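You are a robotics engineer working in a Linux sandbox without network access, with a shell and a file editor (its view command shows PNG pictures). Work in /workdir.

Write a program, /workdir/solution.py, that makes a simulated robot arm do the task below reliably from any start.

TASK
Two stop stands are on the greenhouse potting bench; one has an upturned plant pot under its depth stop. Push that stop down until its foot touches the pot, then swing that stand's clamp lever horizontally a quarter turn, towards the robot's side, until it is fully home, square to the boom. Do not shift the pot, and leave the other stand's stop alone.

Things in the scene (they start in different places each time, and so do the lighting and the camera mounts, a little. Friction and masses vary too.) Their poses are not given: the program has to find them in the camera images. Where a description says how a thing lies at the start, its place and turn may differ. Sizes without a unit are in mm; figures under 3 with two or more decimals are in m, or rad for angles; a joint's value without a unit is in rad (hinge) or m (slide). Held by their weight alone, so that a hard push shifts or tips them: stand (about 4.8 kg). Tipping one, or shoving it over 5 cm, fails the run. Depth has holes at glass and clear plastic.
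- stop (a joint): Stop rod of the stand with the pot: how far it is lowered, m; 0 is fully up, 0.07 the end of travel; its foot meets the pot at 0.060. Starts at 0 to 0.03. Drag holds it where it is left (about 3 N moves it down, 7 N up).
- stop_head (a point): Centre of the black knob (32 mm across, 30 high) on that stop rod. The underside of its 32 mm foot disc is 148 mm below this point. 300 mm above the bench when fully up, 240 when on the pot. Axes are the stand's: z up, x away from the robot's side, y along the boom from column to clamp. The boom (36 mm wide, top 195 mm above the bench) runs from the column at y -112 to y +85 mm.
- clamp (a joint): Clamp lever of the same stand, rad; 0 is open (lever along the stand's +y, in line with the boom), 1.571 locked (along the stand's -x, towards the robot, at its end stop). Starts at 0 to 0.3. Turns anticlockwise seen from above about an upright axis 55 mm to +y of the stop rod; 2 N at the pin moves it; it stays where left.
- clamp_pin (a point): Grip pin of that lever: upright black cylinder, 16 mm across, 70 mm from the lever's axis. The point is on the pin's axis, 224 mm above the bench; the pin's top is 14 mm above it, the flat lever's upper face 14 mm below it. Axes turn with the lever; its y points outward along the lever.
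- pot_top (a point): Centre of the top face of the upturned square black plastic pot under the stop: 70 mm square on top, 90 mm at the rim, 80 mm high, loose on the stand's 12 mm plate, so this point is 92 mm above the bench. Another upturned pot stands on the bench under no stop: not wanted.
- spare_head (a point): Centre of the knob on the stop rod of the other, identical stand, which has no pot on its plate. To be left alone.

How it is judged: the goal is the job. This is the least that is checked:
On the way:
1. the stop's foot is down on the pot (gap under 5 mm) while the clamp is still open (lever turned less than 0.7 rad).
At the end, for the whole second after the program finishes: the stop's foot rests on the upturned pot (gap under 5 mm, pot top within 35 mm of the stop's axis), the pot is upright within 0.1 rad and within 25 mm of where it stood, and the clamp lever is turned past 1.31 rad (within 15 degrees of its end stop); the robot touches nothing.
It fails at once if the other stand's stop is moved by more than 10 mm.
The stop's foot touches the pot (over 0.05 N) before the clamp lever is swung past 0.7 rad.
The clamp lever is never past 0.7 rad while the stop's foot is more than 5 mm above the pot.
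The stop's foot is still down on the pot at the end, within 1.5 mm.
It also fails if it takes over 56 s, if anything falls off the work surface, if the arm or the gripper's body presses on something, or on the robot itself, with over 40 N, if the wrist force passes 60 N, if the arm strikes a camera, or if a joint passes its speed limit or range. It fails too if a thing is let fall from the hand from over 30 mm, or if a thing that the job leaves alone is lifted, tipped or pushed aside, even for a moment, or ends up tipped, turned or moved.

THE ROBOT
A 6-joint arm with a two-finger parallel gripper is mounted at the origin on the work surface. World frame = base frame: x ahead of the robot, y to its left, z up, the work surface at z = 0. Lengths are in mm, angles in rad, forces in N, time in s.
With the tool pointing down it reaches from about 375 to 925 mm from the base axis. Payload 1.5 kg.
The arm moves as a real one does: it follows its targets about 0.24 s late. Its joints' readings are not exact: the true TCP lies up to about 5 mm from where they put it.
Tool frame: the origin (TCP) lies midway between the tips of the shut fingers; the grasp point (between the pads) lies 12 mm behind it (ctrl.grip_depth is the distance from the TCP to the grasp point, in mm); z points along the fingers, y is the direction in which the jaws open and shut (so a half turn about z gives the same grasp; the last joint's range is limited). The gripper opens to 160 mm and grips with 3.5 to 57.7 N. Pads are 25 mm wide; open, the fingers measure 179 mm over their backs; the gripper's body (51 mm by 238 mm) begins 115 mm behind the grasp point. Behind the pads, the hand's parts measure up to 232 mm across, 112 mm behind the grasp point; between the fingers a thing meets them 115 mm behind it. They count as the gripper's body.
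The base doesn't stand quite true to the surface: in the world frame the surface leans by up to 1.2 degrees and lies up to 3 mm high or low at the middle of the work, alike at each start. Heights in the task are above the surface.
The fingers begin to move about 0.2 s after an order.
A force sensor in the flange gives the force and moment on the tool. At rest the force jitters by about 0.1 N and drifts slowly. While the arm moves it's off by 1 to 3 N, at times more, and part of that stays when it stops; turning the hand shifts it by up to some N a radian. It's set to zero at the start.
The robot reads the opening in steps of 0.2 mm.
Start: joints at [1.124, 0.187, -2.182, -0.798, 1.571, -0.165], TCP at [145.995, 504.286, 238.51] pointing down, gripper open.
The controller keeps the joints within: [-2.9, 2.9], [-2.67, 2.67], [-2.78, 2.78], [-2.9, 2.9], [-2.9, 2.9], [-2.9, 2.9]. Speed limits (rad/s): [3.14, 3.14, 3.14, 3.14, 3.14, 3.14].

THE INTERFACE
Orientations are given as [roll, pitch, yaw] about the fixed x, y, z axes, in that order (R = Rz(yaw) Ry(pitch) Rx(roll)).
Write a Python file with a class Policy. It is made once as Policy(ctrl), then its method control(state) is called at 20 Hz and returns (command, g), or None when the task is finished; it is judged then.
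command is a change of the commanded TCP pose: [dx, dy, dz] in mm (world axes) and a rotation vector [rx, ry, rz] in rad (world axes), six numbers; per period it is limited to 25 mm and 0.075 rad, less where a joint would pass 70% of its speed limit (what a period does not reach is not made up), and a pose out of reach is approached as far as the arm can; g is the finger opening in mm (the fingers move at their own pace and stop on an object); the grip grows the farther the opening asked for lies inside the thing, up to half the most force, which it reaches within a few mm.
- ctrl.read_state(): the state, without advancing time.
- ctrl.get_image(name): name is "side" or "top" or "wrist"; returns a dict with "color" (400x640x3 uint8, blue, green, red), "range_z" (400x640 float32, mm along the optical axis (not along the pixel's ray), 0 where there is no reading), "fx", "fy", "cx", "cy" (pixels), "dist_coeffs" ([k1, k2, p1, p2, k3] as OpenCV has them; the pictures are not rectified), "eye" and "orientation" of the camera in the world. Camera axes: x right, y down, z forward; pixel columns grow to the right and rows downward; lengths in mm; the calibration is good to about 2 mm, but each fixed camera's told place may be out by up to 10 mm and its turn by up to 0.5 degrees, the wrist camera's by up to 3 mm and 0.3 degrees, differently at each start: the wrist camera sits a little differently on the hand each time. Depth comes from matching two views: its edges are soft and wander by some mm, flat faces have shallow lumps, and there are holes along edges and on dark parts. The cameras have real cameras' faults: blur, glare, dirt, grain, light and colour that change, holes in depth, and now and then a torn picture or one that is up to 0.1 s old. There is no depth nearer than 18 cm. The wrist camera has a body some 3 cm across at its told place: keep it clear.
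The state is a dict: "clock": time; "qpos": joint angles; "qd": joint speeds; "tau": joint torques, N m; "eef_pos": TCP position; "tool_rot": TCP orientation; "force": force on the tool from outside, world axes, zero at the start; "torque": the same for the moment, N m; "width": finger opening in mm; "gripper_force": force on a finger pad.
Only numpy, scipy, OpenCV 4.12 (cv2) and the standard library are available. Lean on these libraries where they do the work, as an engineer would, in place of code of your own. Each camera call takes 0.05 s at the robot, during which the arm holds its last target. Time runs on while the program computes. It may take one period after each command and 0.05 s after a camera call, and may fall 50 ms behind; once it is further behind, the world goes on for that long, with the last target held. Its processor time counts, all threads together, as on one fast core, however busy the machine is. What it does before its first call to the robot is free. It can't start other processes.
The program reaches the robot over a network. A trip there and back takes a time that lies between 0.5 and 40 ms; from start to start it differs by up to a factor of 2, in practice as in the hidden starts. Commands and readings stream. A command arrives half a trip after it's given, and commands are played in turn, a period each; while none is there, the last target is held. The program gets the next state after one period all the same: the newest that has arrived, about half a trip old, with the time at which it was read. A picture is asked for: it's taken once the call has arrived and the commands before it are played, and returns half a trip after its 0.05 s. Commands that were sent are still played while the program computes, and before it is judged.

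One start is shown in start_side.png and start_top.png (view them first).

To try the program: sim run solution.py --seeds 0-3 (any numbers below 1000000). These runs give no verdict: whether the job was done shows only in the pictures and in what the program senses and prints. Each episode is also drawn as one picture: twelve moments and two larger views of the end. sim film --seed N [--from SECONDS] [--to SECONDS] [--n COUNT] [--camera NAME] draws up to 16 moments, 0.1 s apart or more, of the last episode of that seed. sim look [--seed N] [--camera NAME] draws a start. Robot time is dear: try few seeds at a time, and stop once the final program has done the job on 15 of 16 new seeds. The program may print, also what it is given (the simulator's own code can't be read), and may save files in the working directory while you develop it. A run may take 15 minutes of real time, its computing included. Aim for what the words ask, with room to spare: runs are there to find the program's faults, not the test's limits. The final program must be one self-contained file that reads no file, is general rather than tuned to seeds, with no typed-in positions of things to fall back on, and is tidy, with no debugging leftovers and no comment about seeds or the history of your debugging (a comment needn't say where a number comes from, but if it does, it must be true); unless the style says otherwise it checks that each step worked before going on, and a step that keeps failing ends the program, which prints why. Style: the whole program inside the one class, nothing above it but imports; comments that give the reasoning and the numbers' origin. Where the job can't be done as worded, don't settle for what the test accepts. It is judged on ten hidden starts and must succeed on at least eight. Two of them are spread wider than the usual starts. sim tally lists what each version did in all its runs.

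View /workdir/start_side.png

View /workdir/start_top.png

```bash
cd /workdir; ls -la; sim --help; sim run --help; sim look --help; sim film --help; nproc; python3 -c "import cv2,scipy,matplotlib;print(1)"
```

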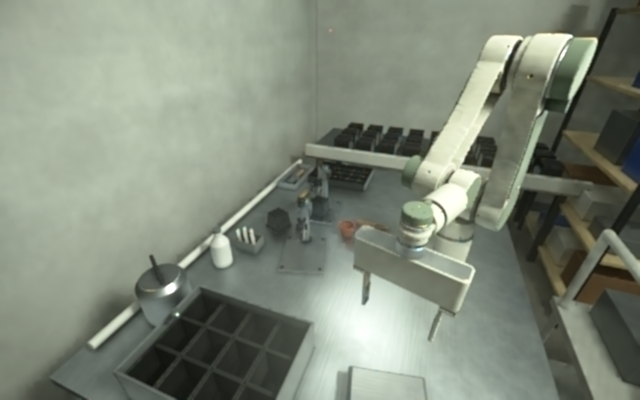

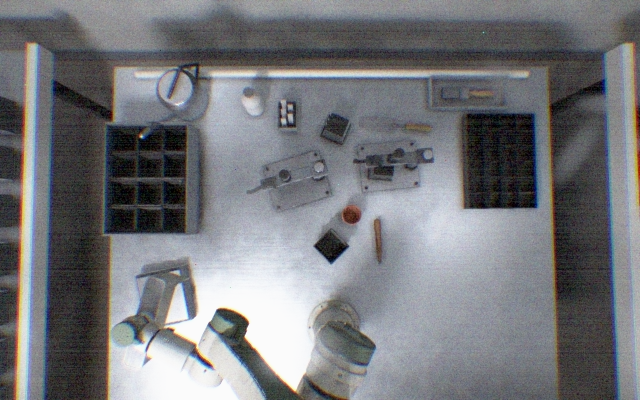

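```text
total 752
drwxr-xr-x  3 agent agent   4096 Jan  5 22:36 .
drwxr-xr-x 23 root  root    4096 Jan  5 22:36 ..
drwxr-xr-x  2 agent agent   4096 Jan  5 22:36 pics
-rw-r--r--  1 agent agent 275759 Jan  1  1970 start_side.png
-rw-r--r--  1 agent agent 477153 Jan  1  1970 start_top.png
usage: sim [-h] {run,look,film,tally} ...

positional arguments:
  {run,look,film,tally}

options:
  -h, --help            show this help message and exit
usage: sim run [-h] [--seeds SEEDS] [--film] program

positional arguments:
  program

options:
  -h, --help     show this help message and exit
  --seeds SEEDS
  --film
usage: sim look [-h] [--seed SEED] [--camera CAMERA]

options:
  -h, --help       show this help message and exit
  --seed SEED
  --camera CAMERA
usage: sim film [-h] [--seed SEED] [--from START] [--to STOP] [--n N]
                [--camera CAMERA]

options:
  -h, --help       show this help message and exit
  --seed SEED
  --from START
  --to STOP
  --n N
  --camera CAMERA
4
Traceback (most recent call last):
  File "<string>", line 1, in <module>
    import cv2,scipy,matplotlib;print(1)
    ^^^^^^^^^^^^^^^^^^^^^^^^^^^
ModuleNotFoundError: No module named 'matplotlib'
```

```bash
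cd /workdir; ls pics; for s in 1 2 3 4; do sim look --seed $s --camera top; done; sim look --seed 1 --camera wrist; sim tally; ls pics
```

```text
picture: /workdir/pics/look_1.png
picture: /workdir/pics/look_2.png
picture: /workdir/pics/look_3.png
picture: /workdir/pics/look_4.png
picture: /workdir/pics/look_5.png
no runs yet
look_1.png
look_2.png
look_3.png
look_4.png
look_5.png
```

```bash
cd /workdir; python3 -c "
import cv2,numpy as np
a=[cv2.imread(f'pics/look_{i}.png') for i in range(1,6)]
print([x.shape for x in a])
cv2.imwrite('m.png',np.vstack([np.hstack(a[:2]),np.hstack(a[2:4]),np.hstack([a[4],a[4]*0])]))"
```

View /workdir/m.png

```text
[(400, 640, 3), (400, 640, 3), (400, 640, 3), (400, 640, 3), (400, 640, 3)]
```

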